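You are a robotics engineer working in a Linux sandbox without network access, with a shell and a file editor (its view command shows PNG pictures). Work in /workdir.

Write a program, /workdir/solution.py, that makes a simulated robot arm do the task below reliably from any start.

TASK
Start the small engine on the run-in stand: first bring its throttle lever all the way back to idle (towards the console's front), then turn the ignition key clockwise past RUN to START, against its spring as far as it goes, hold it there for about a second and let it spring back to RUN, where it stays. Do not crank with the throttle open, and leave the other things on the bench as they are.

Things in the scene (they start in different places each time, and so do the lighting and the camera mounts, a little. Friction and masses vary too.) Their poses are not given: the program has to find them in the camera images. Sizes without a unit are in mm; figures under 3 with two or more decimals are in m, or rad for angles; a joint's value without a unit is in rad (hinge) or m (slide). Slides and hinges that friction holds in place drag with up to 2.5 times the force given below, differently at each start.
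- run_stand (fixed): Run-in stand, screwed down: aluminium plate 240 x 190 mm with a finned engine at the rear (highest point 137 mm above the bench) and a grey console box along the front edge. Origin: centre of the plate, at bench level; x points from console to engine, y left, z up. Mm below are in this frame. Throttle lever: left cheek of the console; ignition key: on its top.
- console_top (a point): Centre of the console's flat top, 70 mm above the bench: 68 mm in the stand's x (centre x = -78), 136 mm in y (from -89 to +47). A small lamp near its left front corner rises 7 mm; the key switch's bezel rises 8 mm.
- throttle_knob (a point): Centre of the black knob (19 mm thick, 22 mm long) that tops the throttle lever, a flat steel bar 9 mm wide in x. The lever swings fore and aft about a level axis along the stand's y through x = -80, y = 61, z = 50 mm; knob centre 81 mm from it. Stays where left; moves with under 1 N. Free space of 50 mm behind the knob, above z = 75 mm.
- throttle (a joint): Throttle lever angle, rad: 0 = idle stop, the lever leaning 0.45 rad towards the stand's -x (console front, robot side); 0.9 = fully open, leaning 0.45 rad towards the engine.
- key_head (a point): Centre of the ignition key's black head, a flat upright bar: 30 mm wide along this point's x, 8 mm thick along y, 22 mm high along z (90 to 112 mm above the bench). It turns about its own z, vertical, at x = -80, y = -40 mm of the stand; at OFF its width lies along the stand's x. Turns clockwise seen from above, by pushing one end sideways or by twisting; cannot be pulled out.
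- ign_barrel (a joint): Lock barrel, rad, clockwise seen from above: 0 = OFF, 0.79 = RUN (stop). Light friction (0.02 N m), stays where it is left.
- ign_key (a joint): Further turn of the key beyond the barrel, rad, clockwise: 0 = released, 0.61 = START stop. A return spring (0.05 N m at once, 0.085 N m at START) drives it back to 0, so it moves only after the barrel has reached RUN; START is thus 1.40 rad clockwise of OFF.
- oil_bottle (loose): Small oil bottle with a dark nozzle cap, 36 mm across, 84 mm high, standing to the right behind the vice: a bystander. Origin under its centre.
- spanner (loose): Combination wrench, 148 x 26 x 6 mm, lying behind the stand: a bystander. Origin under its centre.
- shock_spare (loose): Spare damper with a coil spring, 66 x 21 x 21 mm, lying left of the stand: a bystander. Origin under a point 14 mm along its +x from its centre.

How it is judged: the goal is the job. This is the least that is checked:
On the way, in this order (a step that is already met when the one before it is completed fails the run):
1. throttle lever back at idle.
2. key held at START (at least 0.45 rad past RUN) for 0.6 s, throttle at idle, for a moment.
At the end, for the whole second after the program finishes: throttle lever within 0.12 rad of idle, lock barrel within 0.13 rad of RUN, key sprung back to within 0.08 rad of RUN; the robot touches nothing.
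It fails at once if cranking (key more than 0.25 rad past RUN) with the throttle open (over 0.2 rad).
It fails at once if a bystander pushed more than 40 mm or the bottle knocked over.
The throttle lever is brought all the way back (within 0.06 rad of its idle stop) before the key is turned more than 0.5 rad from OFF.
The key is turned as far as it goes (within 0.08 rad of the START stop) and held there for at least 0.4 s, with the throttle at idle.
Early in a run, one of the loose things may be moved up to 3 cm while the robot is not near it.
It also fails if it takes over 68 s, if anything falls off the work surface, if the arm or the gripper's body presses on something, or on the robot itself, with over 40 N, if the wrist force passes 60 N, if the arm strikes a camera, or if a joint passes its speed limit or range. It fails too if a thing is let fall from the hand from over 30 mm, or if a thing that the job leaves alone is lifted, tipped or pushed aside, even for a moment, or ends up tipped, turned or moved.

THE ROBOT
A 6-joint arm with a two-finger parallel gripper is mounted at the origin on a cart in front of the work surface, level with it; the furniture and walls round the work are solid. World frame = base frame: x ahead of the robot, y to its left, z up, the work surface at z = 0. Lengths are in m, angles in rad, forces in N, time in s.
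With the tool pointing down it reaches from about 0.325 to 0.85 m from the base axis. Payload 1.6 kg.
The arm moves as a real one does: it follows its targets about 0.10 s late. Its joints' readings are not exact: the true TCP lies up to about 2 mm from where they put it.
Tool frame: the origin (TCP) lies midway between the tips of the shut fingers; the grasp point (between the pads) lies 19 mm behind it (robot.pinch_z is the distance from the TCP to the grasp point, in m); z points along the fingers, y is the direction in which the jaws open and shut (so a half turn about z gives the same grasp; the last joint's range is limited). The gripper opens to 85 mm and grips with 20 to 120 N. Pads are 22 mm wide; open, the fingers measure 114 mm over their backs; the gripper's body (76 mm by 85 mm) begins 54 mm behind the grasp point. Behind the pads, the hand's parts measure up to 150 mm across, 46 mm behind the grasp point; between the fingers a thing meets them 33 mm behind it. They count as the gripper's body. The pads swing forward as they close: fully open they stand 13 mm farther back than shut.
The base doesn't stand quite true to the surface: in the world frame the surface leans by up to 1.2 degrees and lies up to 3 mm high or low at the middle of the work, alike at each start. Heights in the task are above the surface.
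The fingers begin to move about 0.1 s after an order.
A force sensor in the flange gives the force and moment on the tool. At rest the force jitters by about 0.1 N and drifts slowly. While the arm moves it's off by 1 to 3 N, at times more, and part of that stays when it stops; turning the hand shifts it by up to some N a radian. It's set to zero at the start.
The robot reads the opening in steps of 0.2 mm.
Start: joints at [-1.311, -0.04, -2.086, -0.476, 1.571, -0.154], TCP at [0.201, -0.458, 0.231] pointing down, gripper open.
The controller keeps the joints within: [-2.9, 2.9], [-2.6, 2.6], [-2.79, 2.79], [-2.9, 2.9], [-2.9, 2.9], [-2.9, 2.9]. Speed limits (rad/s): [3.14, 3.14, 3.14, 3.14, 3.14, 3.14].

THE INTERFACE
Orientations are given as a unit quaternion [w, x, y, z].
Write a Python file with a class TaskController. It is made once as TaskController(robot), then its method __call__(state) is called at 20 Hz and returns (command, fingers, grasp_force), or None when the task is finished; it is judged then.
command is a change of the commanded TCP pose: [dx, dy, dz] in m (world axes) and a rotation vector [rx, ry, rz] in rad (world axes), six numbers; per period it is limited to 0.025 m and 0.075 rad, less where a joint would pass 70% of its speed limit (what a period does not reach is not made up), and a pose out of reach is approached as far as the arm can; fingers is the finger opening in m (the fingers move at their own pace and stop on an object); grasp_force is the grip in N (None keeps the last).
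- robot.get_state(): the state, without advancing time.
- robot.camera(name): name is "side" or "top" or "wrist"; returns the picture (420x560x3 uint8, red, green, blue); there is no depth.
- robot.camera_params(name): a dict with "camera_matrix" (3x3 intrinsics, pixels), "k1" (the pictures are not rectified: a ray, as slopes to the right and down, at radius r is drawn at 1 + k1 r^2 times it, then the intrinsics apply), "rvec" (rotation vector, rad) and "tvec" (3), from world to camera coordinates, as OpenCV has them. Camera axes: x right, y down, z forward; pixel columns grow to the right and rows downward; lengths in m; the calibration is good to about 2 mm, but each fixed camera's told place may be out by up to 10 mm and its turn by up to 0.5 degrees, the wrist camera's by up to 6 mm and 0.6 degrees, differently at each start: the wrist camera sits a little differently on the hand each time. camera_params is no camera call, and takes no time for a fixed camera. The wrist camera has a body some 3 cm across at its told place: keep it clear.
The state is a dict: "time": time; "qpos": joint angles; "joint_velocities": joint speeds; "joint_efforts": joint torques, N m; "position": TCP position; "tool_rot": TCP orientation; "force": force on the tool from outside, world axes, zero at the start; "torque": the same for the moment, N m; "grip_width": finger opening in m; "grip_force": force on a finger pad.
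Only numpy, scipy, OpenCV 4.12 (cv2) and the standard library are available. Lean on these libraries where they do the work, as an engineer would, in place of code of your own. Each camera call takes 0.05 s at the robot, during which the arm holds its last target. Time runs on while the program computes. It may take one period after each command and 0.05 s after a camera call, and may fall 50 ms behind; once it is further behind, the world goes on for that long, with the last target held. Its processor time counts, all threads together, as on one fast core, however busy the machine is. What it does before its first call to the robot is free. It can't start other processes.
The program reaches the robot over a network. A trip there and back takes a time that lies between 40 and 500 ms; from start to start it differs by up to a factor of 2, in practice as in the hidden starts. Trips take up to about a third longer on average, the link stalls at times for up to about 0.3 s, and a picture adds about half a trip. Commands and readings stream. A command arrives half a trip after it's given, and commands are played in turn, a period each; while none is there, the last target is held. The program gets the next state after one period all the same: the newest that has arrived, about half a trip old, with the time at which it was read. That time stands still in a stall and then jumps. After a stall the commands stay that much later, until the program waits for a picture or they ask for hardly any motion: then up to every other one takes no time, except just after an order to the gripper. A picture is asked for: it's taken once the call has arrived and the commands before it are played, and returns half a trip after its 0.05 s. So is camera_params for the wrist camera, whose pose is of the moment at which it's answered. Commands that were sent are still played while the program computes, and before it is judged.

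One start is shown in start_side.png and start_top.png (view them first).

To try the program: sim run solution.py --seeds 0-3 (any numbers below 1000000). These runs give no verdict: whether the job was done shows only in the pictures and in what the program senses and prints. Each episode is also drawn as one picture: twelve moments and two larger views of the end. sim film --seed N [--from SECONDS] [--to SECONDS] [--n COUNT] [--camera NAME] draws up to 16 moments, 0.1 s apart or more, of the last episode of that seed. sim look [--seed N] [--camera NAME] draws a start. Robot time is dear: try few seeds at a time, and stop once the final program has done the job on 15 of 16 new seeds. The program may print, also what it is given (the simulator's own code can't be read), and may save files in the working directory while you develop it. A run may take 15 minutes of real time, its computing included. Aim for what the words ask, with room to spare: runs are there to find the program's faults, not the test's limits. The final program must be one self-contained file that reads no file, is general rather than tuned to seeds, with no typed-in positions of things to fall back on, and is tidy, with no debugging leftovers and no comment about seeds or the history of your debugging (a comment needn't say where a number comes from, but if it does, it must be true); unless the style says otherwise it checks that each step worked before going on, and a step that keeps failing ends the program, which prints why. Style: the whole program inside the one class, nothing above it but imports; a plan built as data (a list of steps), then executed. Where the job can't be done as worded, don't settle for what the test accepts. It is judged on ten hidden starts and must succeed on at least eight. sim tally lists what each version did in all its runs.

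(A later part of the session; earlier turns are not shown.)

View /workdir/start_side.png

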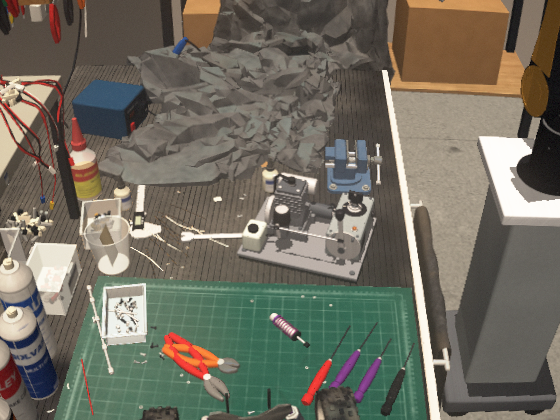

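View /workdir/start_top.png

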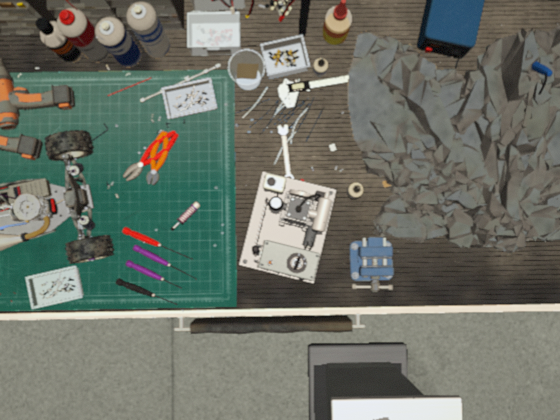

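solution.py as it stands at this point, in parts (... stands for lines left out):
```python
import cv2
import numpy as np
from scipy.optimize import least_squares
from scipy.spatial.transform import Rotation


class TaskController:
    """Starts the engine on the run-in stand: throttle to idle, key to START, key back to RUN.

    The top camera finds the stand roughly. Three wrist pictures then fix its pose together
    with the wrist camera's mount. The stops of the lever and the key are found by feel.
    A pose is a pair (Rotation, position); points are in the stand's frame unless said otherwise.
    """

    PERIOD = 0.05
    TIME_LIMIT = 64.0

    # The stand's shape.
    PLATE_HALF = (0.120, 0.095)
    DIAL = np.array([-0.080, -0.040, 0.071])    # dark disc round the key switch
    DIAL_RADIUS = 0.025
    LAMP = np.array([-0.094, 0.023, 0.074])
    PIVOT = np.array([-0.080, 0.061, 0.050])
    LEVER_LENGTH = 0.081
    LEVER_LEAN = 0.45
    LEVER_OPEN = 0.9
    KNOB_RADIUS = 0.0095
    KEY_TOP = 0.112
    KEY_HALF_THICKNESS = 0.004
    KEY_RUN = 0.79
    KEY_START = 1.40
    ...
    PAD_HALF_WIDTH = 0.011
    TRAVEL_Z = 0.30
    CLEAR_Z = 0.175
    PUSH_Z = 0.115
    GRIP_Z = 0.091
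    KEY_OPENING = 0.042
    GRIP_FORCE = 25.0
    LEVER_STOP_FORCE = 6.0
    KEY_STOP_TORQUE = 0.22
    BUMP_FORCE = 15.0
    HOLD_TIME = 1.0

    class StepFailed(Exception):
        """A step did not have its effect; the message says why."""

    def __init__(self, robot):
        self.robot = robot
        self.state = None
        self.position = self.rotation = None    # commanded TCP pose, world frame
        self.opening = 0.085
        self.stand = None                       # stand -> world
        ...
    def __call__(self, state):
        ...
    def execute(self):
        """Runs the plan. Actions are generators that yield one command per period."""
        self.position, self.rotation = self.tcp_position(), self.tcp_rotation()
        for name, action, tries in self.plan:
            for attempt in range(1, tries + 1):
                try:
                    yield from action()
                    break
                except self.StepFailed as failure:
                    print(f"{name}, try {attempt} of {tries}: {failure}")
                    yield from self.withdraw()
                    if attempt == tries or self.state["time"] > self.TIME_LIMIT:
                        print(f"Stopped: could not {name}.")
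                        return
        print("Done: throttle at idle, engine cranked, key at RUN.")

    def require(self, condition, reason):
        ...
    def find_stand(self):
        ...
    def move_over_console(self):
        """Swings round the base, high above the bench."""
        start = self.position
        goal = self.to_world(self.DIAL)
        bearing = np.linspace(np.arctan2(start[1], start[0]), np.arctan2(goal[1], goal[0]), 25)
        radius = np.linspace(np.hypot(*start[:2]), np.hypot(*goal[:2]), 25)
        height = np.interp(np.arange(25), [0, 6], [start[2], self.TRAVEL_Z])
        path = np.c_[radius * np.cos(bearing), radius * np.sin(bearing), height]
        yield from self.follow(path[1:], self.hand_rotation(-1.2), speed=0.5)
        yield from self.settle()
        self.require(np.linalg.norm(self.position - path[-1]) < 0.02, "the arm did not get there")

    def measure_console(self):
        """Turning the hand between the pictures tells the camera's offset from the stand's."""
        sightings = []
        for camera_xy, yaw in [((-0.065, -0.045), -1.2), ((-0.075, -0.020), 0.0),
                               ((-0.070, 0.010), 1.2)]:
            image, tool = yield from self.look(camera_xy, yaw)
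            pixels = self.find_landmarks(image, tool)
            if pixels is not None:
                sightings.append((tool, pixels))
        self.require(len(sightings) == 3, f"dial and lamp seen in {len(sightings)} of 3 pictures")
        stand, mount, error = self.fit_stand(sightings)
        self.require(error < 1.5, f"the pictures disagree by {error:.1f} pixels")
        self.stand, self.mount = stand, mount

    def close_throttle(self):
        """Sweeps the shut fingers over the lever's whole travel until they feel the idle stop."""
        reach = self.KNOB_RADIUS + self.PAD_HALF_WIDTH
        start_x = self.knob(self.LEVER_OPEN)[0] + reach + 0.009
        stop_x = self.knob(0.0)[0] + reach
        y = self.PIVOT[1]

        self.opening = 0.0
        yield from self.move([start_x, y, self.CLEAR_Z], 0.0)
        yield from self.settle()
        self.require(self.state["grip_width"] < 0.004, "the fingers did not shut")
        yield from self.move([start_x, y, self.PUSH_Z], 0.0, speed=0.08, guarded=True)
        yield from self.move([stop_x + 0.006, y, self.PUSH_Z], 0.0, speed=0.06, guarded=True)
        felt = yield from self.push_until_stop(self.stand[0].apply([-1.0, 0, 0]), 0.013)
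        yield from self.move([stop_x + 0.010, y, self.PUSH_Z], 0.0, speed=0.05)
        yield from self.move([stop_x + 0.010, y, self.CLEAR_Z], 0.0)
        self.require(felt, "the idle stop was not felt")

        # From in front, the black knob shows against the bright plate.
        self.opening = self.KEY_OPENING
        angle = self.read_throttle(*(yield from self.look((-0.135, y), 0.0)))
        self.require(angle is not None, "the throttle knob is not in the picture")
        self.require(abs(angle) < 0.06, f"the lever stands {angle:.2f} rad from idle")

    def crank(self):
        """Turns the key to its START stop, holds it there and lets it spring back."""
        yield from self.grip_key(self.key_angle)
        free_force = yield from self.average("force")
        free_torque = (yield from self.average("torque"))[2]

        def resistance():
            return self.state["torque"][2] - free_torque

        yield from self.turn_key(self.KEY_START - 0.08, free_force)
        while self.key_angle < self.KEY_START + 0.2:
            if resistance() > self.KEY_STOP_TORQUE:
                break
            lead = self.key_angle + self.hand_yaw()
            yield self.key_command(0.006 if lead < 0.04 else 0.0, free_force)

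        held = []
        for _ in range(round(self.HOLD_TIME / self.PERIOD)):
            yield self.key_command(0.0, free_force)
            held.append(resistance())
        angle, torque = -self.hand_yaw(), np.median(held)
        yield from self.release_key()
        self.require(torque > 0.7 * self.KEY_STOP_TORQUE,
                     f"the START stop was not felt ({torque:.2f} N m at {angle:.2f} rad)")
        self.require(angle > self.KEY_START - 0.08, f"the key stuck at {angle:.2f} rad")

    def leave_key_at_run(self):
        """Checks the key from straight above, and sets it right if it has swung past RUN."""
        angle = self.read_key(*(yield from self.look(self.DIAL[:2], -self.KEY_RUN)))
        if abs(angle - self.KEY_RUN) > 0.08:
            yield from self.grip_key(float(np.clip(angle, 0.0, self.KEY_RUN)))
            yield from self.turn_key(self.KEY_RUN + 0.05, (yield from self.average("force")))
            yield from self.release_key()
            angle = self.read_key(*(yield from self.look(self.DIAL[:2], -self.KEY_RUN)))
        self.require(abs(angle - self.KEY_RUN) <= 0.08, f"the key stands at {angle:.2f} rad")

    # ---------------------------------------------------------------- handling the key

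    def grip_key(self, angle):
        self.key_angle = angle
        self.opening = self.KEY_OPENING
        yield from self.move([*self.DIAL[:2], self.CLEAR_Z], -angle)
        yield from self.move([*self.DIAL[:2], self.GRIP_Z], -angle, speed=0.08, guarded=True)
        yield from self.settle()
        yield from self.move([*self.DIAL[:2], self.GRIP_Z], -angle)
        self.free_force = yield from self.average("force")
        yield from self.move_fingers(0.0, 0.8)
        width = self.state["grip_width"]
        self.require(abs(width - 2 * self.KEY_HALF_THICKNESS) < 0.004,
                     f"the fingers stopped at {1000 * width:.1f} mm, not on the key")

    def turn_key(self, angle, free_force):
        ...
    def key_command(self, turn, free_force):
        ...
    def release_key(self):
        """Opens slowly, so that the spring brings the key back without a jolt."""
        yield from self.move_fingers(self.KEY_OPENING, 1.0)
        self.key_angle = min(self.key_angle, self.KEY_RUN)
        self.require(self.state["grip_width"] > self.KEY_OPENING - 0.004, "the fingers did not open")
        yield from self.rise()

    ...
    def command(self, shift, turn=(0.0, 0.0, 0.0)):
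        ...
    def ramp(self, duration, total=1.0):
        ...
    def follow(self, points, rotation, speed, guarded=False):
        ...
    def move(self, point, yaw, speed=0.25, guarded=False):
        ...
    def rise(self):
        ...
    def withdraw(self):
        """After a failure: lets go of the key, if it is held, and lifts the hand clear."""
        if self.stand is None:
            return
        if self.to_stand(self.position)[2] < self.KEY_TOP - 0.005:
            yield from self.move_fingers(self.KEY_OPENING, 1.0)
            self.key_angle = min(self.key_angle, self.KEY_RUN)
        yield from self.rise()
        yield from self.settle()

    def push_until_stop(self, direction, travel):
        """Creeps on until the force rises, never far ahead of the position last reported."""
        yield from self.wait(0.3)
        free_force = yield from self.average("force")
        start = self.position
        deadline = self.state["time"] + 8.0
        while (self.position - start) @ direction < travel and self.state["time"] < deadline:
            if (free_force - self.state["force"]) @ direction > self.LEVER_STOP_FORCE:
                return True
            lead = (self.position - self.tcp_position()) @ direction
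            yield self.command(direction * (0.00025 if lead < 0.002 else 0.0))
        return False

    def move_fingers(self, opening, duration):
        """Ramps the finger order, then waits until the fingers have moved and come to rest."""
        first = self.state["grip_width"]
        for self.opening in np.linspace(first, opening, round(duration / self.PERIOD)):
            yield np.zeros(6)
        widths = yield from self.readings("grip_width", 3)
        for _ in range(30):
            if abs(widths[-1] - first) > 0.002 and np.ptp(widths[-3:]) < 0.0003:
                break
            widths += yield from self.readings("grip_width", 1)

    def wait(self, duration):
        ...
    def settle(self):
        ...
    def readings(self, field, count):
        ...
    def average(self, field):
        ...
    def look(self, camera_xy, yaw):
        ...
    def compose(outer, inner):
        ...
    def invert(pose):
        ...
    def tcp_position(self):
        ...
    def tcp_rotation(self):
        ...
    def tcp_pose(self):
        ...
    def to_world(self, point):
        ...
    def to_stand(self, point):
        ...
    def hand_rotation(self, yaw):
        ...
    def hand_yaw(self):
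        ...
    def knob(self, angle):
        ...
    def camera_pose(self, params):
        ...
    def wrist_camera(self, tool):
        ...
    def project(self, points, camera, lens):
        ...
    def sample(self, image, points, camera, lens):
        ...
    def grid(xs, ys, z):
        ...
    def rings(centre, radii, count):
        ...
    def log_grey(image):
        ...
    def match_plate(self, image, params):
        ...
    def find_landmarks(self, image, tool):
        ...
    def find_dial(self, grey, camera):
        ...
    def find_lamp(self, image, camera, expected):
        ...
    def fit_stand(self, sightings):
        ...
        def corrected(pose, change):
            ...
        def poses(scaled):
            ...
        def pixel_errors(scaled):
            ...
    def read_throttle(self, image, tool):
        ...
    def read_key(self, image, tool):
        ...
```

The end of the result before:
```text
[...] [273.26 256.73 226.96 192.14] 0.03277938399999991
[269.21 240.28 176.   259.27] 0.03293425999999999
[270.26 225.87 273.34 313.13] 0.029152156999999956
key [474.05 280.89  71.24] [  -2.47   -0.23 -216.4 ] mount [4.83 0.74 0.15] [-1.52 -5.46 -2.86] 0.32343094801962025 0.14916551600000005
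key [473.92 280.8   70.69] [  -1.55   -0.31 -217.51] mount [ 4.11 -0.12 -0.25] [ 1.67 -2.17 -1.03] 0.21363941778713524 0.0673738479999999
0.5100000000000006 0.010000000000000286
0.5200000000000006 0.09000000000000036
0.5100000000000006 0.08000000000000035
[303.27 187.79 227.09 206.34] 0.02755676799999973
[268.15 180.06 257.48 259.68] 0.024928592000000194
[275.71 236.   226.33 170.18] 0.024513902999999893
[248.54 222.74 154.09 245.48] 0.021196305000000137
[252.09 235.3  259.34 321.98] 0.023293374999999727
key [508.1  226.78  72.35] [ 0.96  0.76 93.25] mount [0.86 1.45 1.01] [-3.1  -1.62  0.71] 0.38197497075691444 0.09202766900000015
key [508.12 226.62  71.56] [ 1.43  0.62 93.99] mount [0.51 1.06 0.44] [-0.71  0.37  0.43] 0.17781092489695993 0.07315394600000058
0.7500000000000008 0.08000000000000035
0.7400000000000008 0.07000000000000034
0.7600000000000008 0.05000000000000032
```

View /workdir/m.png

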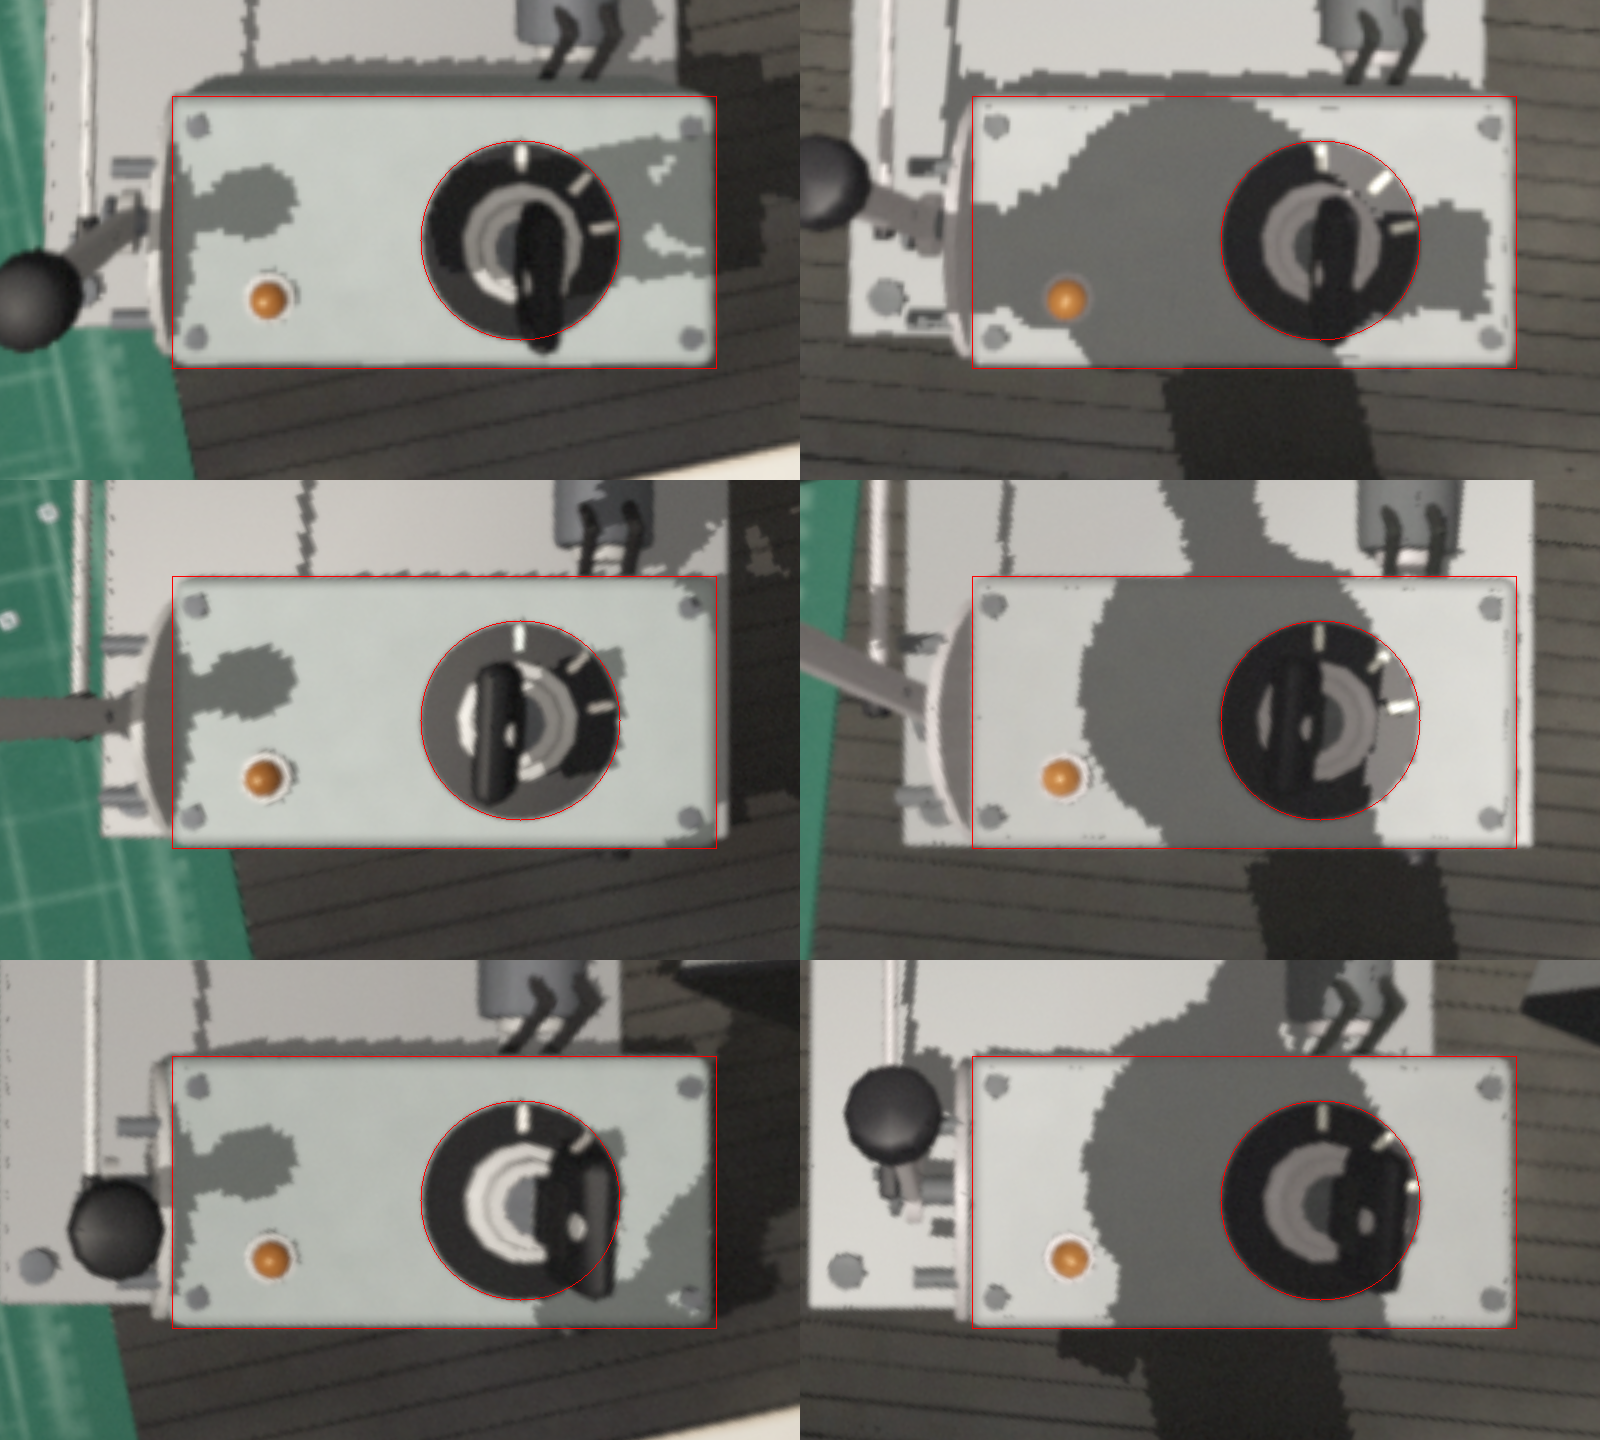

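```bash
cd /workdir; python - <<'E'
s=open('solution.py').read()
s=s.replace('''        yield from self.grip_key(self.key_angle)
        free_force = yield from self.average("force")
''','''        free_force = yield from self.grip_key(self.key_angle)
''')
s=s.replace('''            yield from self.grip_key(float(np.clip(angle, 0.0, self.KEY_RUN)))
            yield from self.turn_key(self.KEY_RUN + 0.05, (yield from self.average("force")))
''','''            free_force = yield from self.grip_key(np.clip(angle, 0.0, self.KEY_RUN))
            yield from self.turn_key(self.KEY_RUN + 0.05, free_force)
''')
s=s.replace('self.free_force =','free_force =')
s=s.replace('''not on the key")
''','''not on the key")
        return free_force
''')
s=s.replace('''    def grip_key(self, angle):
''','''    def grip_key(self, angle):
        """Takes the key's head from above; returns the force reading of the free hand."""
''')
open('solution.py','w').write(s)
E
cat > wrap.txt <<'E'

import pickle
Base=TaskController
class TaskController(Base):
    def __init__(s,r):
        super().__init__(r); s.L=[]; s.V=[]
    def __call__(s,st):
        out=super().__call__(st)
        if s.stand is not None:
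            s.L.append(np.r_[st['time'],s.to_stand(s.tcp_position())*1e3,s.to_stand(s.position)*1e3,-s.hand_yaw(),s.key_angle,s.stand[0].inv().apply(st['force']),st['torque'][2],st['grip_width']*1e3,st['grip_force']])
        if out is None:
            pickle.dump((np.array(s.L),s.V,s.stand,s.mount,s.lens),open('d/r_%.4f_%.4f.pkl'%tuple(s.stand[1][:2]),'wb')); print('d/r_%.4f_%.4f.pkl'%tuple(s.stand[1][:2]))
        return out
    def look(s,*a):
        r=yield from super().look(*a); s.V.append(r); return r
    def match_plate(s,*a):
        r=super().match_plate(*a); print('plate',np.round(r,3)); return r
    def fit_stand(s,a):
        r=super().fit_stand(a); print('t %.1f fit'%s.state['time'],np.round(r[0][1]*1e3,1),np.round(r[0][0].as_rotvec(),3),'mount',np.round((r[1][1]-s.mount[1])*1e3,1),'err %.2f'%r[2]); return r
    def read_throttle(s,*a):
        r=super().read_throttle(*a); print('t %.1f throttle'%s.state['time'],r and round(r,2),'before',super().read_throttle(*s.V[2])); return r
    def read_key(s,*a):
        r=super().read_key(*a); print('t %.1f key %.2f'%(s.state['time'],r)); return r
    def push_until_stop(s,*a):
        r=yield from super().push_until_stop(*a); print('stop',r,np.round(s.to_stand(s.tcp_position())*1e3,1)); return r
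    def release_key(s):
        print('release at %.3f torque %.2f width %.1f force'%(-s.hand_yaw(),s.state['torque'][2],s.state['grip_width']*1e3),np.round(s.state['force'],1)); yield from super().release_key()
E
cat solution.py wrap.txt > dev.py; sim run dev.py --seeds 2
```

```text
seed 2: ran (32.34 s, 0.3 s of it while the program computed)
  peaks (forces smoothed over 0.04 s; joint_speed as a share of its limit): {'wrist_N': 9.93, 'joint_speed': 0.47}
  printed:
    plate [ 0.53   0.566  0.31  -0.2  ]
    t 9.1 fit [ 5.608e+02  3.026e+02 -2.000e-01] [-0.    -0.    -0.218] mount [ 3.5 -0.9 -0.1] err 0.33
    stop True [-94.7  60.8 115.4]
    t 18.7 throttle 0.01 before 0.5100000000000006
    release at 1.430 torque 0.59 width 7.4 force [ 3.5  3.7 -1.6]
    t 30.9 key 0.79
    Done: throttle at idle, engine cranked, key at RUN.
    d/r_0.5608_0.3026.pkl
seed 2 drawn, picture: /workdir/pics/film_4_2.png
1 run
```

```bash
cd /workdir; python -c "
import pickle,numpy as np
np.set_printoptions(precision=2,suppress=True,linewidth=200)
L=pickle.load(open('d/r_0.5608_0.3026.pkl','rb'))[0]
for l in L[(L[:,0]>12)&(L[:,0]<29.5)][::2]: print(' '.join('%7.2f'%v for v in l))"
```

View /workdir/pics/film_4_2.png

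```text
  12.03  -15.30   61.08  137.72  -15.25   60.91  121.18    0.00    0.00    0.13    1.52    0.17   -0.01    0.00    0.00
  12.13  -15.31   61.11  130.47  -15.26   60.97  117.28   -0.00    0.00   -0.21    2.08   -0.48    0.01    0.00    0.00
  12.23  -15.34   61.15  124.21  -15.27   61.00  115.26   -0.00    0.00    0.53    1.55    0.39   -0.02    0.00    0.00
  12.33  -15.35   61.19  119.36  -15.39   61.00  115.00   -0.00    0.00    0.13    1.81    0.14   -0.01    0.00    0.00
  12.43  -15.36   61.23  116.27  -16.34   61.00  115.00   -0.00    0.00   -0.50    1.43    0.18   -0.02    0.00    0.00
  12.53  -15.35   61.26  115.08  -18.21   61.00  115.00   -0.00    0.00   -0.27    1.53   -0.07    0.00    0.00    0.00
  12.63  -15.75   61.31  114.77  -20.95   61.00  115.00   -0.00    0.00   -0.18    1.17    0.42   -0.01    0.00    0.00
  12.73  -17.32   61.10  113.45  -24.51   61.00  115.00   -0.00    0.00    0.27    1.70    0.05    0.01    0.00    0.00
  12.83  -19.66   61.03  113.15  -28.77   61.00  115.00   -0.00    0.00   -0.39    1.91    0.50   -0.02    0.00    0.00
  12.93  -22.62   61.15  113.78  -33.63   61.00  115.00   -0.00    0.00   -0.08    1.33    0.07    0.01    0.00    0.00
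  13.03  -26.41   61.22  114.28  -38.97   61.00  115.00   -0.00    0.00    0.13    2.00   -0.48    0.01    0.00    0.00
  13.13  -30.89   61.26  114.60  -44.65   61.00  115.00   -0.00    0.00   -0.25    1.82    0.12   -0.01    0.00    0.00
  13.23  -35.95   61.28  114.75  -50.52   61.00  115.00   -0.00    0.00   -0.18    1.93   -0.10   -0.00    0.00    0.00
  13.33  -41.42   61.29  114.85  -56.43   61.00  115.00   -0.00    0.00   -0.03    1.67   -0.22    0.00    0.00    0.00
  13.43  -47.18   61.31  114.90  -62.22   61.00  115.00   -0.00    0.00   -0.40    1.59   -0.25   -0.00    0.00    0.00
  13.53  -53.05   61.30  114.92  -67.75   61.00  115.00   -0.00    0.00   -0.34    2.17   -0.05   -0.02    0.00    0.00
  13.63  -58.46   61.08  115.16  -72.87   61.00  115.00   -0.00    0.00    1.07    2.08    0.83    0.01   -0.00    0.29
  13.73  -63.89   60.81  115.19  -77.45   61.00  115.00   -0.00    0.00    0.37    1.86    0.43   -0.01    0.00    0.28
  13.83  -69.43   60.82  115.03  -81.37   61.00  115.00   -0.00    0.00    0.55    1.27    0.58   -0.01    0.00    0.26
  13.93  -74.51   60.89  114.89  -84.52   61.00  115.00   -0.00    0.00    0.71    1.39   -0.13    0.00    0.00    0.25
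  14.03  -79.00   60.95  114.71  -86.84   61.00  115.00   -0.00    0.00    0.43    1.33   -0.79   -0.00    0.00    0.26
  14.13  -82.67   61.10  114.77  -88.26   61.00  115.00   -0.00    0.00    0.75    2.01   -0.13   -0.01    0.00    0.26
  14.23  -85.44   61.20  114.90  -88.73   61.00  115.00   -0.00    0.00    0.43    1.90   -0.41    0.00    0.00    0.24
  14.33  -87.41   61.24  114.94  -88.73   61.00  115.00   -0.00    0.00    0.38    2.35   -0.23   -0.01    0.00    0.23
  14.43  -88.45   61.26  114.93  -88.73   61.00  115.00   -0.00    0.00    0.35    1.72   -0.46   -0.02    0.00    0.22
  14.53  -88.70   61.26  114.95  -88.73   61.00  115.00   -0.00    0.00    0.43    1.91   -0.48   -0.01    0.00    0.22
  14.63  -88.72   61.27  114.94  -88.73   61.00  115.00   -0.00    0.00    0.67    1.77   -0.11   -0.01    0.00    0.22
  14.73  -88.73   61.27  114.94  -88.73   61.00  115.00   -0.00    0.00    0.42    1.88   -0.13   -0.02    0.00    0.22
  14.83  -88.72   61.27  114.94  -89.23   61.00  115.00   -0.00    0.00    0.55    1.86   -0.27   -0.01    0.00    0.22
  14.93  -88.73   61.27  114.93  -89.73   61.00  115.00   -0.00    0.00    0.77    2.05   -0.51    0.00    0.00    0.22
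  15.03  -88.95   61.26  114.95  -90.23   61.00  115.00   -0.00    0.00    0.47    1.81   -0.13   -0.00    0.00    0.22
  15.13  -89.42   61.25  114.93  -90.73   61.00  115.00   -0.00    0.00    0.16    1.82   -0.06    0.00    0.00    0.22
  15.23  -89.94   61.25  114.92  -91.23   61.00  115.00   -0.00    0.00    0.37    1.76   -0.10   -0.01    0.00    0.21
  15.33  -90.45   61.26  114.92  -91.73   61.00  115.00   -0.00    0.00    0.11    2.09   -0.09   -0.00    0.00    0.21
  15.43  -90.96   61.26  114.93  -92.23   61.00  115.00   -0.00    0.00    0.56    1.90    0.09    0.00    0.00    0.21
  15.53  -91.47   61.28  114.94  -92.73   61.00  115.00   -0.00    0.00    0.17    1.93    0.16   -0.01    0.00    0.21
  15.63  -91.96   61.27  114.93  -93.23   61.00  115.00   -0.00    0.00    0.09    2.18    0.10   -0.00    0.00    0.21
  15.73  -92.48   61.29  114.94  -93.73   61.00  115.00   -0.00    0.00    0.48    1.75    0.32   -0.01    0.00    0.21
  15.83  -92.98   61.29  114.93  -94.23   61.00  115.00   -0.00    0.00    0.30    2.02   -0.02   -0.00    0.00    0.20
  15.93  -93.47   61.29  114.94  -94.73   61.00  115.00   -0.00    0.00    0.17    2.24    0.15   -0.00    0.00    0.20
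  16.03  -93.97   61.29  114.93  -95.23   61.00  115.00   -0.00    0.00    0.17    1.83    0.34   -0.01    0.00    0.20
  16.13  -94.12   61.18  115.06  -95.73   61.00  115.00   -0.00    0.00    1.04    2.55   -0.09   -0.02    0.00    0.53
  16.23  -94.25   61.02  115.18  -96.23   61.00  115.00    0.00    0.00    2.12    3.05    0.08   -0.01   -0.00    0.84
  16.33  -94.36   60.81  115.28  -96.48   61.00  115.00    0.00    0.00    2.49    3.94   -0.05   -0.03   -0.00    1.14
  16.43  -94.68   60.81  115.35  -96.73   61.00  115.00    0.00    0.00    6.52    3.80   -1.81   -0.03    0.00    2.58
  16.53  -94.79   60.74  115.41  -94.97   61.00  115.00    0.00    0.00    8.26    4.81   -2.81   -0.03    0.00    3.13
  16.63  -94.85   60.69  115.46  -90.73   61.00  115.00    0.00    0.00    8.68    5.36   -3.11   -0.04    0.00    3.39
  16.73  -94.84   60.69  115.47  -86.49   61.00  115.00    0.00    0.00    8.95    5.01   -2.96   -0.03    0.00    3.38
  16.83  -94.05   61.07  115.59  -84.73   61.00  115.00   -0.00    0.00   -0.14    1.43    0.05   -0.01    0.00    0.00
  16.93  -91.80   62.85  115.55  -84.73   61.00  123.79   -0.00    0.00   -0.62    1.22    0.47   -0.02    0.00    0.00
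  17.03  -87.78   62.52  115.43  -84.73   61.00  145.00   -0.00    0.00    0.20    1.65   -0.89   -0.01    0.00    0.00
  17.13  -86.70   61.40  116.50  -84.73   61.00  166.21   -0.00    0.00   -0.68    1.69   -2.29   -0.01    0.00    0.00
  17.23  -86.41   61.02  129.76  -84.73   61.00  175.00   -0.00    0.00   -0.16    2.58   -1.56    0.01    0.00    0.00
  17.33  -85.62   61.70  151.85  -89.52   61.38  175.00   -0.00    0.00   -0.59    2.42    0.42   -0.00    0.00    0.00
  17.43  -84.98   62.29  169.13 -103.17   62.48  175.00   -0.00    0.00   -0.36    1.76    0.64   -0.01    0.00    0.00
  17.53  -85.78   61.55  174.08 -123.60   64.11  175.00   -0.00    0.00    0.44    2.31   -0.18   -0.01    3.50    0.00
  17.63  -92.78   60.37  174.55 -147.69   66.04  175.00    0.00    0.00    0.50    1.23    0.38   -0.01   18.40    0.00
  17.73 -109.89   61.94  174.39 -171.79   67.97  175.00    0.00    0.00    0.17    1.39   -0.52   -0.00   33.29    0.00
  17.83 -132.02   64.04  174.52 -192.21   69.60  175.00    0.00    0.00    0.41    2.17    0.12    0.00   42.05    0.00
  17.93 -156.90   66.68  174.62 -205.86   70.69  175.00   -0.00    0.00   -0.26    0.87   -0.08    0.00   42.05    0.00
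  18.03 -180.66   69.37  174.66 -210.65   71.08  175.00   -0.00    0.00   -0.75    0.88    0.85   -0.01   42.05    0.00
  18.13 -198.30   70.76  174.76 -210.65   71.08  175.00   -0.00    0.00   -0.70    2.26    0.09    0.00   42.05    0.00
  18.23 -208.24   71.49  174.86 -210.65   71.08  175.00   -0.00    0.00   -0.44    1.94    0.17   -0.00   42.05    0.00
  18.33 -210.67   71.59  174.91 -210.65   71.08  175.00   -0.00    0.00   -0.41    2.06   -0.07   -0.01   42.05    0.00
  18.43 -210.70   71.38  174.87 -210.09   70.91  174.87   -0.00    0.00   -0.23    1.99    0.26   -0.01   42.05    0.00
  18.76 -210.70   71.37  174.89 -204.85   66.44  174.88   -0.00    0.00   -0.67    2.02    0.12   -0.00   42.05    0.00
  18.86 -210.71   71.32  174.91 -194.79   57.86  174.89   -0.00    0.00   -0.42    2.35    0.20   -0.01   42.05    0.00
  18.96 -208.52   69.30  174.92 -180.72   45.87  174.90   -0.00    0.00   -1.06    3.05    0.06   -0.01   42.05    0.00
  19.06 -201.23   63.13  174.93 -163.80   31.44  174.92   -0.00    0.00   -1.45    2.32   -0.09   -0.01   42.05    0.00
  19.16 -189.22   53.03  174.96 -145.38   15.74  174.94   -0.00    0.00   -1.43    2.55    0.50   -0.01   42.05    0.00
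  19.26 -173.81   40.00  174.98 -126.96    0.04  174.95   -0.00    0.00   -1.12    1.42    0.24   -0.03   42.05    0.00
  19.36 -156.20   25.05  175.01 -110.03  -14.40  174.97    0.00    0.00   -0.85    2.19   -0.74    0.00   42.05    0.00
  19.46 -137.73    9.34  175.04  -95.97  -26.39  174.98    0.00    0.00   -0.23    2.11   -0.60    0.01   42.05    0.00
  19.56 -119.92   -5.96  175.06  -85.91  -34.96  174.99    0.00    0.00   -0.02    2.11   -0.55   -0.01   42.05    0.00
  19.66 -104.33  -20.26  175.06  -80.67  -39.43  175.00    0.00    0.00    0.54    1.89   -0.40   -0.00   42.05    0.00
  19.76  -91.06  -32.24  175.29  -80.00  -40.00  174.81    0.00    0.00    0.01    1.25    0.42   -0.02   42.05    0.00
  19.86  -82.94  -38.52  175.55  -80.00  -40.00  173.30    0.00    0.00   -0.53    1.18   -0.56   -0.01   42.05    0.00
  19.96  -79.89  -40.63  175.44  -80.00  -40.00  170.33    0.00    0.00   -0.10    2.29   -0.25    0.00   42.05    0.00
  20.06  -80.01  -40.52  174.36  -80.00  -40.00  166.01    0.00    0.00   -0.66    1.61   -0.16   -0.01   42.05    0.00
  20.16  -80.20  -38.61  173.24  -80.00  -40.00  160.50   -0.00    0.00   -0.31    1.64    0.55   -0.01   42.05    0.00
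  20.26  -80.29  -38.50  169.58  -80.00  -40.00  154.00   -0.00    0.00   -0.27    1.78    0.53   -0.01   42.05    0.00
  20.36  -80.36  -38.88  164.31  -80.00  -40.00  146.74   -0.00    0.00   -0.54    1.46    0.09   -0.00   42.05    0.00
  20.46  -80.21  -39.35  158.10  -80.00  -40.00  138.98   -0.00    0.00   -0.49    2.20    0.71    0.00   42.05    0.00
  20.56  -80.08  -39.66  151.15  -80.00  -40.00  131.00   -0.00    0.00   -0.27    2.19    0.38    0.00   42.05    0.00
  20.66  -80.02  -39.88  143.57  -80.00  -40.00  123.10    0.00    0.00   -0.20    2.16    0.53   -0.01   42.05    0.00
  20.76  -79.96  -40.00  135.68  -80.00  -40.00  115.55    0.00    0.00   -0.42    2.31    0.72   -0.00   42.05    0.00
  20.86  -79.95  -40.06  127.71  -80.00  -40.00  108.64    0.00    0.00   -0.38    1.20   -0.13   -0.01   42.05    0.00
  20.96  -79.94  -40.10  119.95  -80.00  -40.00  102.60    0.00    0.00    0.26    1.44    0.37   -0.01   42.05    0.00
  21.06  -79.95  -40.13  112.66  -80.00  -40.00   97.67    0.00    0.00   -0.43    2.48    0.28   -0.01   42.05    0.00
  21.16  -79.94  -40.14  106.11  -80.00  -40.00   94.01    0.00    0.00   -0.71    1.50   -0.24   -0.01   42.05    0.00
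  21.26  -79.94  -40.14  100.55  -80.00  -40.00   91.76    0.00    0.00   -0.79    2.25    0.08   -0.01   42.05    0.00
  21.36  -79.94  -40.15   96.17  -80.00  -40.00   91.00    0.00    0.00   -0.58    1.76    0.52   -0.00   42.05    0.00
  21.46  -79.95  -40.15   93.10  -80.00  -40.00   91.00    0.00    0.00   -0.37    1.63    0.26   -0.01   42.05    0.00
  21.56  -79.94  -40.15   91.49  -80.00  -40.00   91.00    0.00    0.00   -0.50    1.69    0.17   -0.02   42.05    0.00
  21.66  -79.89  -40.11   91.15  -80.00  -40.00   91.00    0.00    0.00   -0.18    1.60    0.46   -0.02   42.05    0.00
  21.76  -79.86  -40.08   91.16  -79.97  -40.02   91.04    0.00    0.00   -0.21    1.90    0.39    0.00   42.05    0.00
  21.86  -79.87  -40.09   91.15  -80.00  -40.00   91.00    0.00    0.00   -0.29    1.78    0.63   -0.01   42.05    0.00
  21.96  -79.87  -40.09   91.13  -80.00  -40.00   91.00    0.00    0.00   -0.23    1.60    0.50   -0.01   42.05    0.00
  22.06  -79.90  -40.11   91.02  -80.00  -40.00   91.00    0.00    0.00   -0.06    1.55    0.10    0.00   42.05    0.00
  22.16  -79.89  -40.11   91.00  -80.00  -40.00   91.00    0.00    0.00   -0.45    1.34    0.21    0.00   42.05    0.00
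  22.26  -79.89  -40.11   90.99  -80.00  -40.00   91.00    0.00    0.00   -0.28    1.50    0.41   -0.01   42.05    0.00
  22.36  -79.90  -40.12   90.98  -80.00  -40.00   91.00    0.00    0.00   -0.29    1.52    0.34    0.01   39.64    0.00
  22.46  -79.90  -40.12   90.98  -80.00  -40.00   91.00    0.00    0.00   -0.31    1.36    0.57   -0.01   34.16    0.00
  22.56  -79.95  -40.16   90.92  -80.00  -40.00   91.00    0.00    0.00   -0.30    1.45    0.25   -0.00   28.47    0.00
  22.66  -79.98  -40.19   90.88  -80.00  -40.00   91.00    0.00    0.00   -0.13    1.36    0.21   -0.00   22.78    0.00
  22.76  -80.05  -40.16   90.85  -80.00  -40.00   91.00    0.00    0.00   -0.30    1.24    0.39    0.00   17.30    0.00
  22.86  -80.08  -40.14   90.85  -80.00  -40.00   91.00    0.00    0.00   -0.33    1.54    0.33   -0.02   11.61    0.00
  22.96  -80.19  -39.92   90.89  -80.00  -40.00   91.00    0.00    0.00   -0.92    2.67    0.87   -0.05    7.45   28.37
  23.06  -80.19  -39.92   90.87  -80.00  -40.00   91.00    0.00    0.00   -0.63    2.68    1.90   -0.06    7.45   28.61
  23.16  -80.19  -39.93   90.87  -80.00  -40.00   91.00    0.00    0.00   -0.68    2.82    1.87   -0.05    7.45   28.61
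  23.26  -80.19  -39.92   90.88  -80.00  -40.00   91.00    0.00    0.00   -0.79    2.82    1.79   -0.05    7.45   28.60
  23.36  -80.19  -39.93   90.87  -80.00  -40.00   91.00    0.00    0.02   -0.53    2.98    1.81   -0.06    7.45   28.60
  23.46  -80.19  -39.93   90.87  -80.00  -40.00   91.00    0.00    0.06   -0.65    2.79    1.84   -0.07    7.45   28.60
  23.56  -80.19  -39.92   90.88  -80.00  -40.00   91.00    0.01    0.11   -0.36    2.84    1.85    0.04    7.45   28.52
  23.66  -80.18  -39.93   90.88  -80.00  -40.00   91.00    0.03    0.17   -0.53    3.14    1.22    0.04    7.45   28.50
  23.76  -80.18  -39.92   90.89  -80.00  -40.00   91.00    0.08    0.25   -0.71    3.73    1.59    0.05    7.45   28.49
  23.86  -80.20  -39.91   90.87  -80.00  -40.00   91.00    0.13    0.35    0.37    4.03    1.61    0.08    7.45   28.46
  23.96  -80.19  -39.88   90.90  -80.00  -40.00   91.00    0.20    0.45    0.09    4.28    0.76    0.03    7.45   28.42
  24.06  -80.20  -39.88   90.89  -80.00  -40.00   91.00    0.29    0.55    0.69    4.79    0.77    0.05    7.45   28.35
  24.16  -80.21  -39.84   90.90  -80.00  -39.99   91.00    0.38    0.66    1.29    5.90   -0.24    0.04    7.45   28.28
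  24.24  -80.20  -39.84   90.90  -79.99  -39.99   91.00    0.47    0.77    1.75    6.06   -0.31    0.05    7.45   28.20
  24.36  -80.21  -39.80   90.92  -79.99  -39.97   91.00    0.59    0.87    2.68    6.63   -1.39    0.06    7.45   28.09
  24.46  -80.21  -39.78   90.92  -79.98  -39.96   91.00    0.67    0.97    3.33    6.68   -1.75    0.06    7.45   27.97
  24.56  -80.18  -39.75   90.92  -79.96  -39.94   91.00    0.77    1.07    4.05    6.14   -1.29    0.06    7.45   28.00
  24.66  -80.16  -39.73   90.91  -79.95  -39.92   91.00    0.88    1.15    3.84    6.42   -2.00    0.07    7.45   27.96
  24.76  -80.13  -39.71   90.93  -79.94  -39.91   91.00    0.98    1.21    3.46    6.97   -2.62    0.06    7.45   27.93
  24.86  -80.08  -39.68   90.94  -79.92  -39.89   91.00    1.07    1.26    4.03    6.43   -1.86    0.09    7.45   27.91
  24.96  -80.06  -39.68   90.92  -79.90  -39.87   91.00    1.15    1.30    4.07    6.94   -2.60    0.09    7.45   27.89
  25.06  -80.05  -39.66   90.92  -79.89  -39.85   91.00    1.21    1.32    3.51    6.34   -2.68    0.09    7.45   27.89
  25.16  -80.03  -39.66   90.92  -79.88  -39.83   91.00    1.26    1.32    3.88    6.23   -2.59    0.10    7.45   27.91
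  25.26  -80.01  -39.64   90.92  -79.86  -39.82   91.00    1.30    1.33    3.82    5.86   -2.52    0.10    7.45   27.94
  25.36  -80.00  -39.63   90.93  -79.86  -39.81   91.00    1.31    1.34    3.06    5.47   -2.29    0.10    7.45   27.97
  25.46  -79.99  -39.63   90.93  -79.85  -39.80   91.00    1.32    1.36    2.85    5.29   -1.78    0.10    7.45   28.00
  25.56  -79.98  -39.62   90.93  -79.85  -39.79   91.00    1.33    1.37    2.98    4.80   -1.09    0.10    7.45   28.02
  25.66  -79.98  -39.61   90.92  -79.84  -39.79   91.00    1.34    1.38    3.01    4.97   -1.01    0.11    7.45   28.03
  25.76  -79.97  -39.62   90.92  -79.84  -39.78   91.00    1.35    1.39    3.32    5.00   -1.41    0.10    7.45   28.03
  25.86  -79.96  -39.62   90.93  -79.83  -39.78   91.00    1.37    1.40    3.31    4.99   -1.77    0.10    7.45   28.01
  25.96  -79.97  -39.61   90.92  -79.82  -39.77   91.00    1.38    1.42    3.39    5.08   -1.39    0.11    7.45   28.00
  26.06  -79.96  -39.62   90.93  -79.82  -39.76   91.00    1.39    1.43    3.24    5.45   -1.82    0.11    7.45   27.98
  26.16  -79.96  -39.61   90.94  -79.81  -39.76   91.00    1.40    1.43    3.28    4.72   -2.09    0.20    7.45   27.99
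  26.26  -79.95  -39.60   90.92  -79.81  -39.75   91.00    1.41    1.43    2.94    4.43   -1.56    0.37    7.45   28.24
  26.36  -79.92  -39.58   90.94  -79.80  -39.75   91.00    1.42    1.43    2.98    4.88   -1.77    0.52    7.45   29.35
  26.46  -79.92  -39.57   90.93  -79.80  -39.75   91.00    1.43    1.43    2.83    4.57   -1.91    0.57    7.45   30.25
  26.56  -79.92  -39.57   90.93  -79.80  -39.75   91.00    1.43    1.43    2.81    4.49   -1.75    0.58    7.45   30.44
  26.66  -79.93  -39.57   90.93  -79.80  -39.75   91.00    1.43    1.43    2.80    4.40   -1.80    0.58    7.45   30.47
  26.76  -79.91  -39.57   90.94  -79.80  -39.74   91.00    1.43    1.43    2.97    4.51   -1.78    0.59    7.45   30.48
  26.86  -79.92  -39.57   90.93  -79.80  -39.74   91.00    1.43    1.43    2.50    4.26   -1.60    0.58    7.45   30.48
  26.96  -79.92  -39.56   90.94  -79.80  -39.74   91.00    1.43    1.43    2.37    4.30   -1.70    0.59    7.45   30.48
  27.06  -79.91  -39.57   90.93  -79.80  -39.74   91.00    1.43    1.43    2.59    4.34   -1.63    0.58    7.45   30.48
  27.16  -79.92  -39.57   90.93  -79.80  -39.74   91.00    1.43    1.43    2.65    4.42   -1.65    0.59    7.45   30.48
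  27.26  -79.92  -39.57   90.93  -79.80  -39.74   91.00    1.43    1.43    2.41    4.49   -1.46    0.60    7.45   30.48
  27.36  -79.92  -39.57   90.93  -79.80  -39.74   91.00    1.43    1.43    2.75    4.50   -1.89    0.58    7.45   30.48
  27.46  -79.92  -39.57   90.93  -79.80  -39.74   91.00    1.43    1.43    2.67    4.28   -1.80    0.59    7.45   29.55
  27.56  -79.86  -39.55   90.97  -79.80  -39.74   91.00    1.43    1.43    1.85    2.38   -0.09    0.11   10.95    2.67
  27.66  -79.90  -39.56   90.95  -79.80  -39.74   91.00    1.43    1.43    1.08    2.67    0.13    0.08   14.67    2.18
  27.76  -79.97  -39.58   90.87  -79.80  -39.74   91.00    1.43    1.43    0.43    3.24   -0.08    0.08   18.40    1.80
  27.86  -80.04  -39.61   90.80  -79.80  -39.74   91.00    1.43    1.43    0.04    3.04   -0.36    0.07   21.90    1.49
  27.96  -79.80  -40.24   90.63  -79.80  -39.74   91.00    1.43    1.43   -0.29   -1.15   -0.45    0.01   25.62    0.00
  28.06  -79.93  -40.10   90.62  -79.80  -39.74   91.00    1.43    1.43   -0.26   -1.13    0.01    0.03   29.13    0.00
  28.16  -79.94  -40.09   90.61  -79.80  -39.74   91.00    1.43    1.43   -0.28   -1.16   -0.31    0.01   32.85    0.00
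  28.26  -79.95  -40.09   90.61  -79.80  -39.74   91.00    1.43    1.43   -0.31   -0.93    0.13    0.02   36.57    0.00
  28.36  -79.95  -40.08   90.62  -79.80  -39.74   91.00    1.43    1.43   -0.37   -0.89   -0.01    0.02   40.08    0.00
  28.46  -79.94  -40.10   90.61  -79.80  -39.74   91.00    1.43    1.43   -0.04   -0.94    0.08    0.01   42.05    0.00
  28.56  -79.95  -40.08   90.61  -79.80  -39.74   93.53    1.43    0.79   -0.14   -0.90    0.12    0.02   42.05    0.00
  28.66  -79.95  -40.09   90.60  -79.80  -39.74  100.83    1.43    0.79    0.10   -1.20    0.01    0.02   42.05    0.00
  28.76  -80.16  -40.23   90.39  -79.79  -39.75  112.00    1.43    0.79   -0.05   -0.49    0.15    0.01   42.05    0.00
  28.86  -80.73  -40.64   92.43  -79.79  -39.75  125.71    1.43    0.79   -0.17   -0.72   -0.67    0.02   42.05    0.00
  28.96  -80.35  -40.37  100.57  -79.79  -39.75  140.30    1.43    0.79   -0.75   -1.26   -0.47    0.01   42.05    0.00
  29.06  -80.08  -40.18  112.26  -79.79  -39.75  154.00    1.43    0.79    0.01   -1.74   -0.45    0.01   42.05    0.00
  29.16  -79.95  -40.09  126.02  -79.79  -39.75  165.18    1.43    0.79   -0.33   -1.02   -0.40    0.01   42.05    0.00
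  29.26  -79.84  -40.02  140.50  -79.79  -39.75  172.47    1.43    0.79   -0.49   -1.18    0.24    0.02   42.05    0.00
  29.36  -79.74  -39.95  154.04  -79.79  -39.75  175.01    1.43    0.79   -0.07   -1.08    0.30    0.03   42.05    0.00
  29.46  -79.68  -39.90  164.95  -81.79  -37.13  175.01    1.43    0.79   -0.18   -1.16    0.27    0.02   42.05    0.00
```

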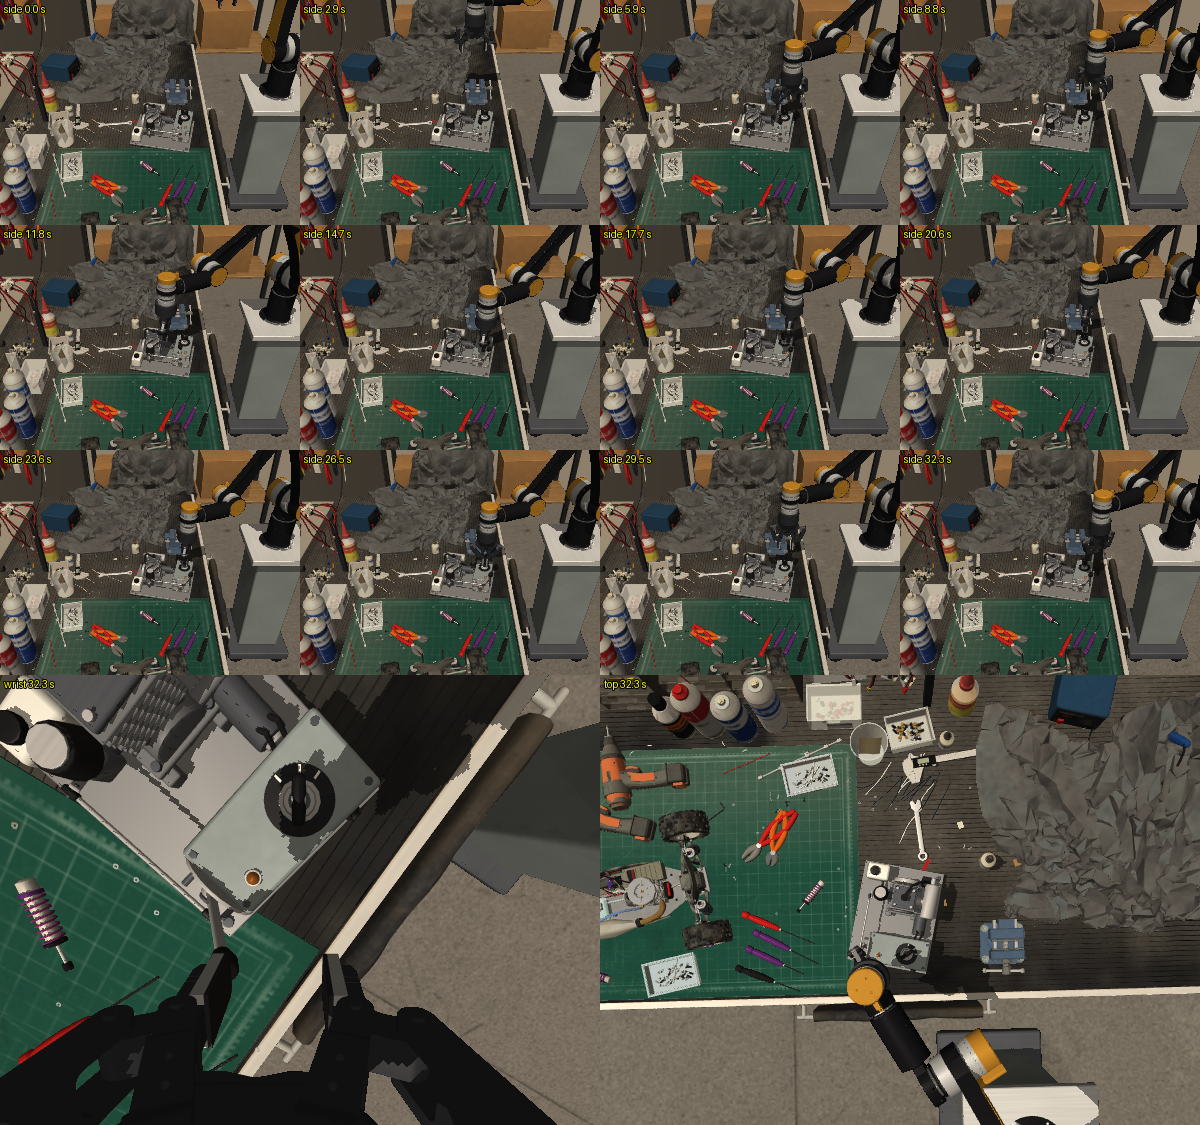

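```bash
cd /workdir; python - <<'E'
s=open('solution.py').read()
def rep(a,b):
    global s
    assert s.count(a)==1,a
    s=s.replace(a,b)
rep('import cv2\n','from itertools import combinations\n\nimport cv2\n')
rep('    TIME_LIMIT = 64.0\n','    LAST_RETRY_TIME = 54.0\n')
rep('self.TIME_LIMIT','self.LAST_RETRY_TIME')
rep('KEY_STOP_TORQUE = 0.22','KEY_STOP_TORQUE = 0.25')
rep('''    HOLD_TIME = 1.0
''','''    HOLD_TIME = 1.0
    # Wrist camera's x and y, and the hand's yaw; the last two views are spares.
    VIEWS = [((-0.065, -0.045), -1.2), ((-0.075, -0.020), 0.0), ((-0.070, 0.010), 1.2),
             ((-0.095, -0.035), 0.6), ((-0.095, -0.010), -0.6)]
''')
rep('self.hand_rotation(-1.2), speed=0.5','self.hand_rotation(self.VIEWS[0][1]), speed=0.5')
a=s.index('        sightings = []'); b=s.index('    def close_throttle')
s=s[:a]+'''        sightings = []
        for camera_xy, yaw in self.VIEWS:
            image, tool = yield from self.look(camera_xy, yaw)
            pixels = self.find_landmarks(image, tool)
            if pixels is None:
                continue
            for earlier in combinations(sightings, 2):
                stand, mount, error = self.fit_stand([*earlier, (tool, pixels)])
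                if error < 1.5:
                    self.stand, self.mount = stand, mount
                    return
            sightings.append((tool, pixels))
        raise self.StepFailed(f"dial and lamp seen in {len(sightings)} pictures; no three agree")

'''+s[b:]
rep('''        free_force = yield from self.grip_key(self.key_angle)
        free_torque = (yield from self.average("torque"))[2]
''','''        free_force, free_torque = yield from self.grip_key(self.key_angle)
''')
rep('''["torque"][2] - free_torque
''','''["torque"][2] - free_torque[2]
''')
rep('''self.KEY_START - 0.08, free_force)
        while self.key_angle < self.KEY_START + 0.2:
            if resistance() > self.KEY_STOP_TORQUE:
                break
''','''self.KEY_START - 0.04, free_force)
        deadline = self.state["time"] + 4.0
        while (resistance() < self.KEY_STOP_TORQUE and self.key_angle < self.KEY_START + 0.2
               and self.state["time"] < deadline):
''')
rep('free_force = yield from self.grip_key(np','free_force, _ = yield from self.grip_key(np')
rep('returns the force reading of the free hand','returns the force and torque of the free hand')
rep('''        yield from self.move_fingers(0.0, 0.8)''','''        free_torque = yield from self.average("torque")
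        yield from self.move_fingers(0.0, 0.8)''')
rep('        return free_force\n','        return free_force, free_torque\n')
rep('lead < 0.002 else','lead < 0.003 else')
rep('''        for self.opening in np.linspace(first, opening, round(duration / self.PERIOD)):
''','''        for width in np.linspace(first, opening, round(duration / self.PERIOD)):
            self.opening = width
''')
rep('''        yield from self.move([stop_x + 0.010, y, self.PUSH_Z], 0.0, speed=0.05)''','''        yield from self.move([stop_x + 0.010, y, self.PUSH_Z], 0.0, speed=0.03)''')
rep('''        yield from self.move([stop_x + 0.010, y, self.CLEAR_Z], 0.0)
''','''        yield from self.rise()
''')
open('solution.py','w').write(s)
E
cat solution.py wrap.txt > dev.py; sim run dev.py --seeds 10-14
```

```text
seed 10: ran (32.42 s, 0.26 s of it while the program computed)
  peaks (forces smoothed over 0.04 s; joint_speed as a share of its limit): {'wrist_N': 9.92, 'joint_speed': 0.47}
  printed:
    plate [ 0.517  0.596  0.28  -0.2  ]
    t 9.4 fit [599.2 272.7  -2.6] [-0.001 -0.001 -0.211] mount [ 2.8  4.2 -1.9] err 0.30
    stop True [-93.7  60.9 115.5]
    t 18.9 throttle 0.01 before 0.6700000000000007
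    release at 1.450 torque 0.66 width 7.4 force [ 2.   1.  -0.2]
    t 31.0 key 0.80
    Done: throttle at idle, engine cranked, key at RUN.
    d/r_0.5992_0.2727.pkl
seed 11: ran (32.7 s, 0.27 s of it while the program computed)
  peaks (forces smoothed over 0.04 s; joint_speed as a share of its limit): {'wrist_N': 11.29, 'joint_speed': 0.47}
  printed:
    plate [ 0.529  0.545  0.262 -0.28 ]
    t 9.3 fit [557.7 261.2  -1.1] [-0.001 -0.    -0.291] mount [ 4.  -1.8 -0.7] err 0.39
    stop True [-94.6  60.9 115.4]
    t 19.3 throttle 0.01 before 0.8200000000000008
    release at 1.439 torque 0.63 width 7.4 force [ 4.6  3.8 -2.3]
    t 31.3 key 0.79
    Done: throttle at idle, engine cranked, key at RUN.
    d/r_0.5577_0.2612.pkl
seed 12: ran (32.28 s, 0.28 s of it while the program computed)
  peaks (forces smoothed over 0.04 s; joint_speed as a share of its limit): {'wrist_N': 14.28, 'joint_speed': 0.47}
  printed:
    plate [ 0.543  0.581  0.268 -0.2  ]
    t 9.1 fit [582.1 259.3   1.3] [ 0.001  0.001 -0.191] mount [-1.8  1.1  1.1] err 0.39
    stop True [-95.2  60.7 115.4]
    t 19.0 throttle 0.01 before 0.4600000000000005
    release at 1.438 torque 0.63 width 7.4 force [0.3 3.3 1.3]
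    t 30.9 key 0.80
    Done: throttle at idle, engine cranked, key at RUN.
    d/r_0.5821_0.2593.pkl
seed 13: ran (34.54 s, 0.28 s of it while the program computed)
  peaks (forces smoothed over 0.04 s; joint_speed as a share of its limit): {'wrist_N': 18.1, 'joint_speed': 0.47}
  printed:
    plate [ 0.514  0.548  0.352 -0.04 ]
    t 10.3 fit [541.8 344.1   1.5] [ 0.     0.001 -0.03 ] mount [-0.7 -2.7  1.2] err 0.32
    stop True [-94.9  61.1 115.5]
    t 20.3 throttle 0.01 before 0.7800000000000008
    release at 1.462 torque 0.82 width 7.4 force [ 3.6  1.6 -0.6]
    t 33.1 key 0.79
    Done: throttle at idle, engine cranked, key at RUN.
    d/r_0.5418_0.3441.pkl
seed 14: ran (32.34 s, 0.62 s of it while the program computed)
  peaks (forces smoothed over 0.04 s; joint_speed as a share of its limit): {'wrist_N': 12.17, 'joint_speed': 0.47}
  printed:
    plate [0.535 0.545 0.301 0.   ]
    t 9.4 fit [549.7 291.2  -0. ] [0.    0.    0.008] mount [ 1.8 -0.5  0.1] err 0.38
    stop True [-94.5  61.  115.6]
    t 19.0 throttle 0.01 before 0.48000000000000054
    release at 1.442 torque 0.61 width 7.4 force [ 1.3  4.9 -1.7]
    t 30.9 key 0.79
    Done: throttle at idle, engine cranked, key at RUN.
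    d/r_0.5497_0.2912.pkl
seed 10 drawn, picture: /workdir/pics/film_9_10.png
seed 11 drawn, picture: /workdir/pics/film_9_11.png
seed 12 drawn, picture: /workdir/pics/film_9_12.png
seed 13 drawn, picture: /workdir/pics/film_9_13.png
seed 14 drawn, picture: /workdir/pics/film_9_14.png
5 run
```

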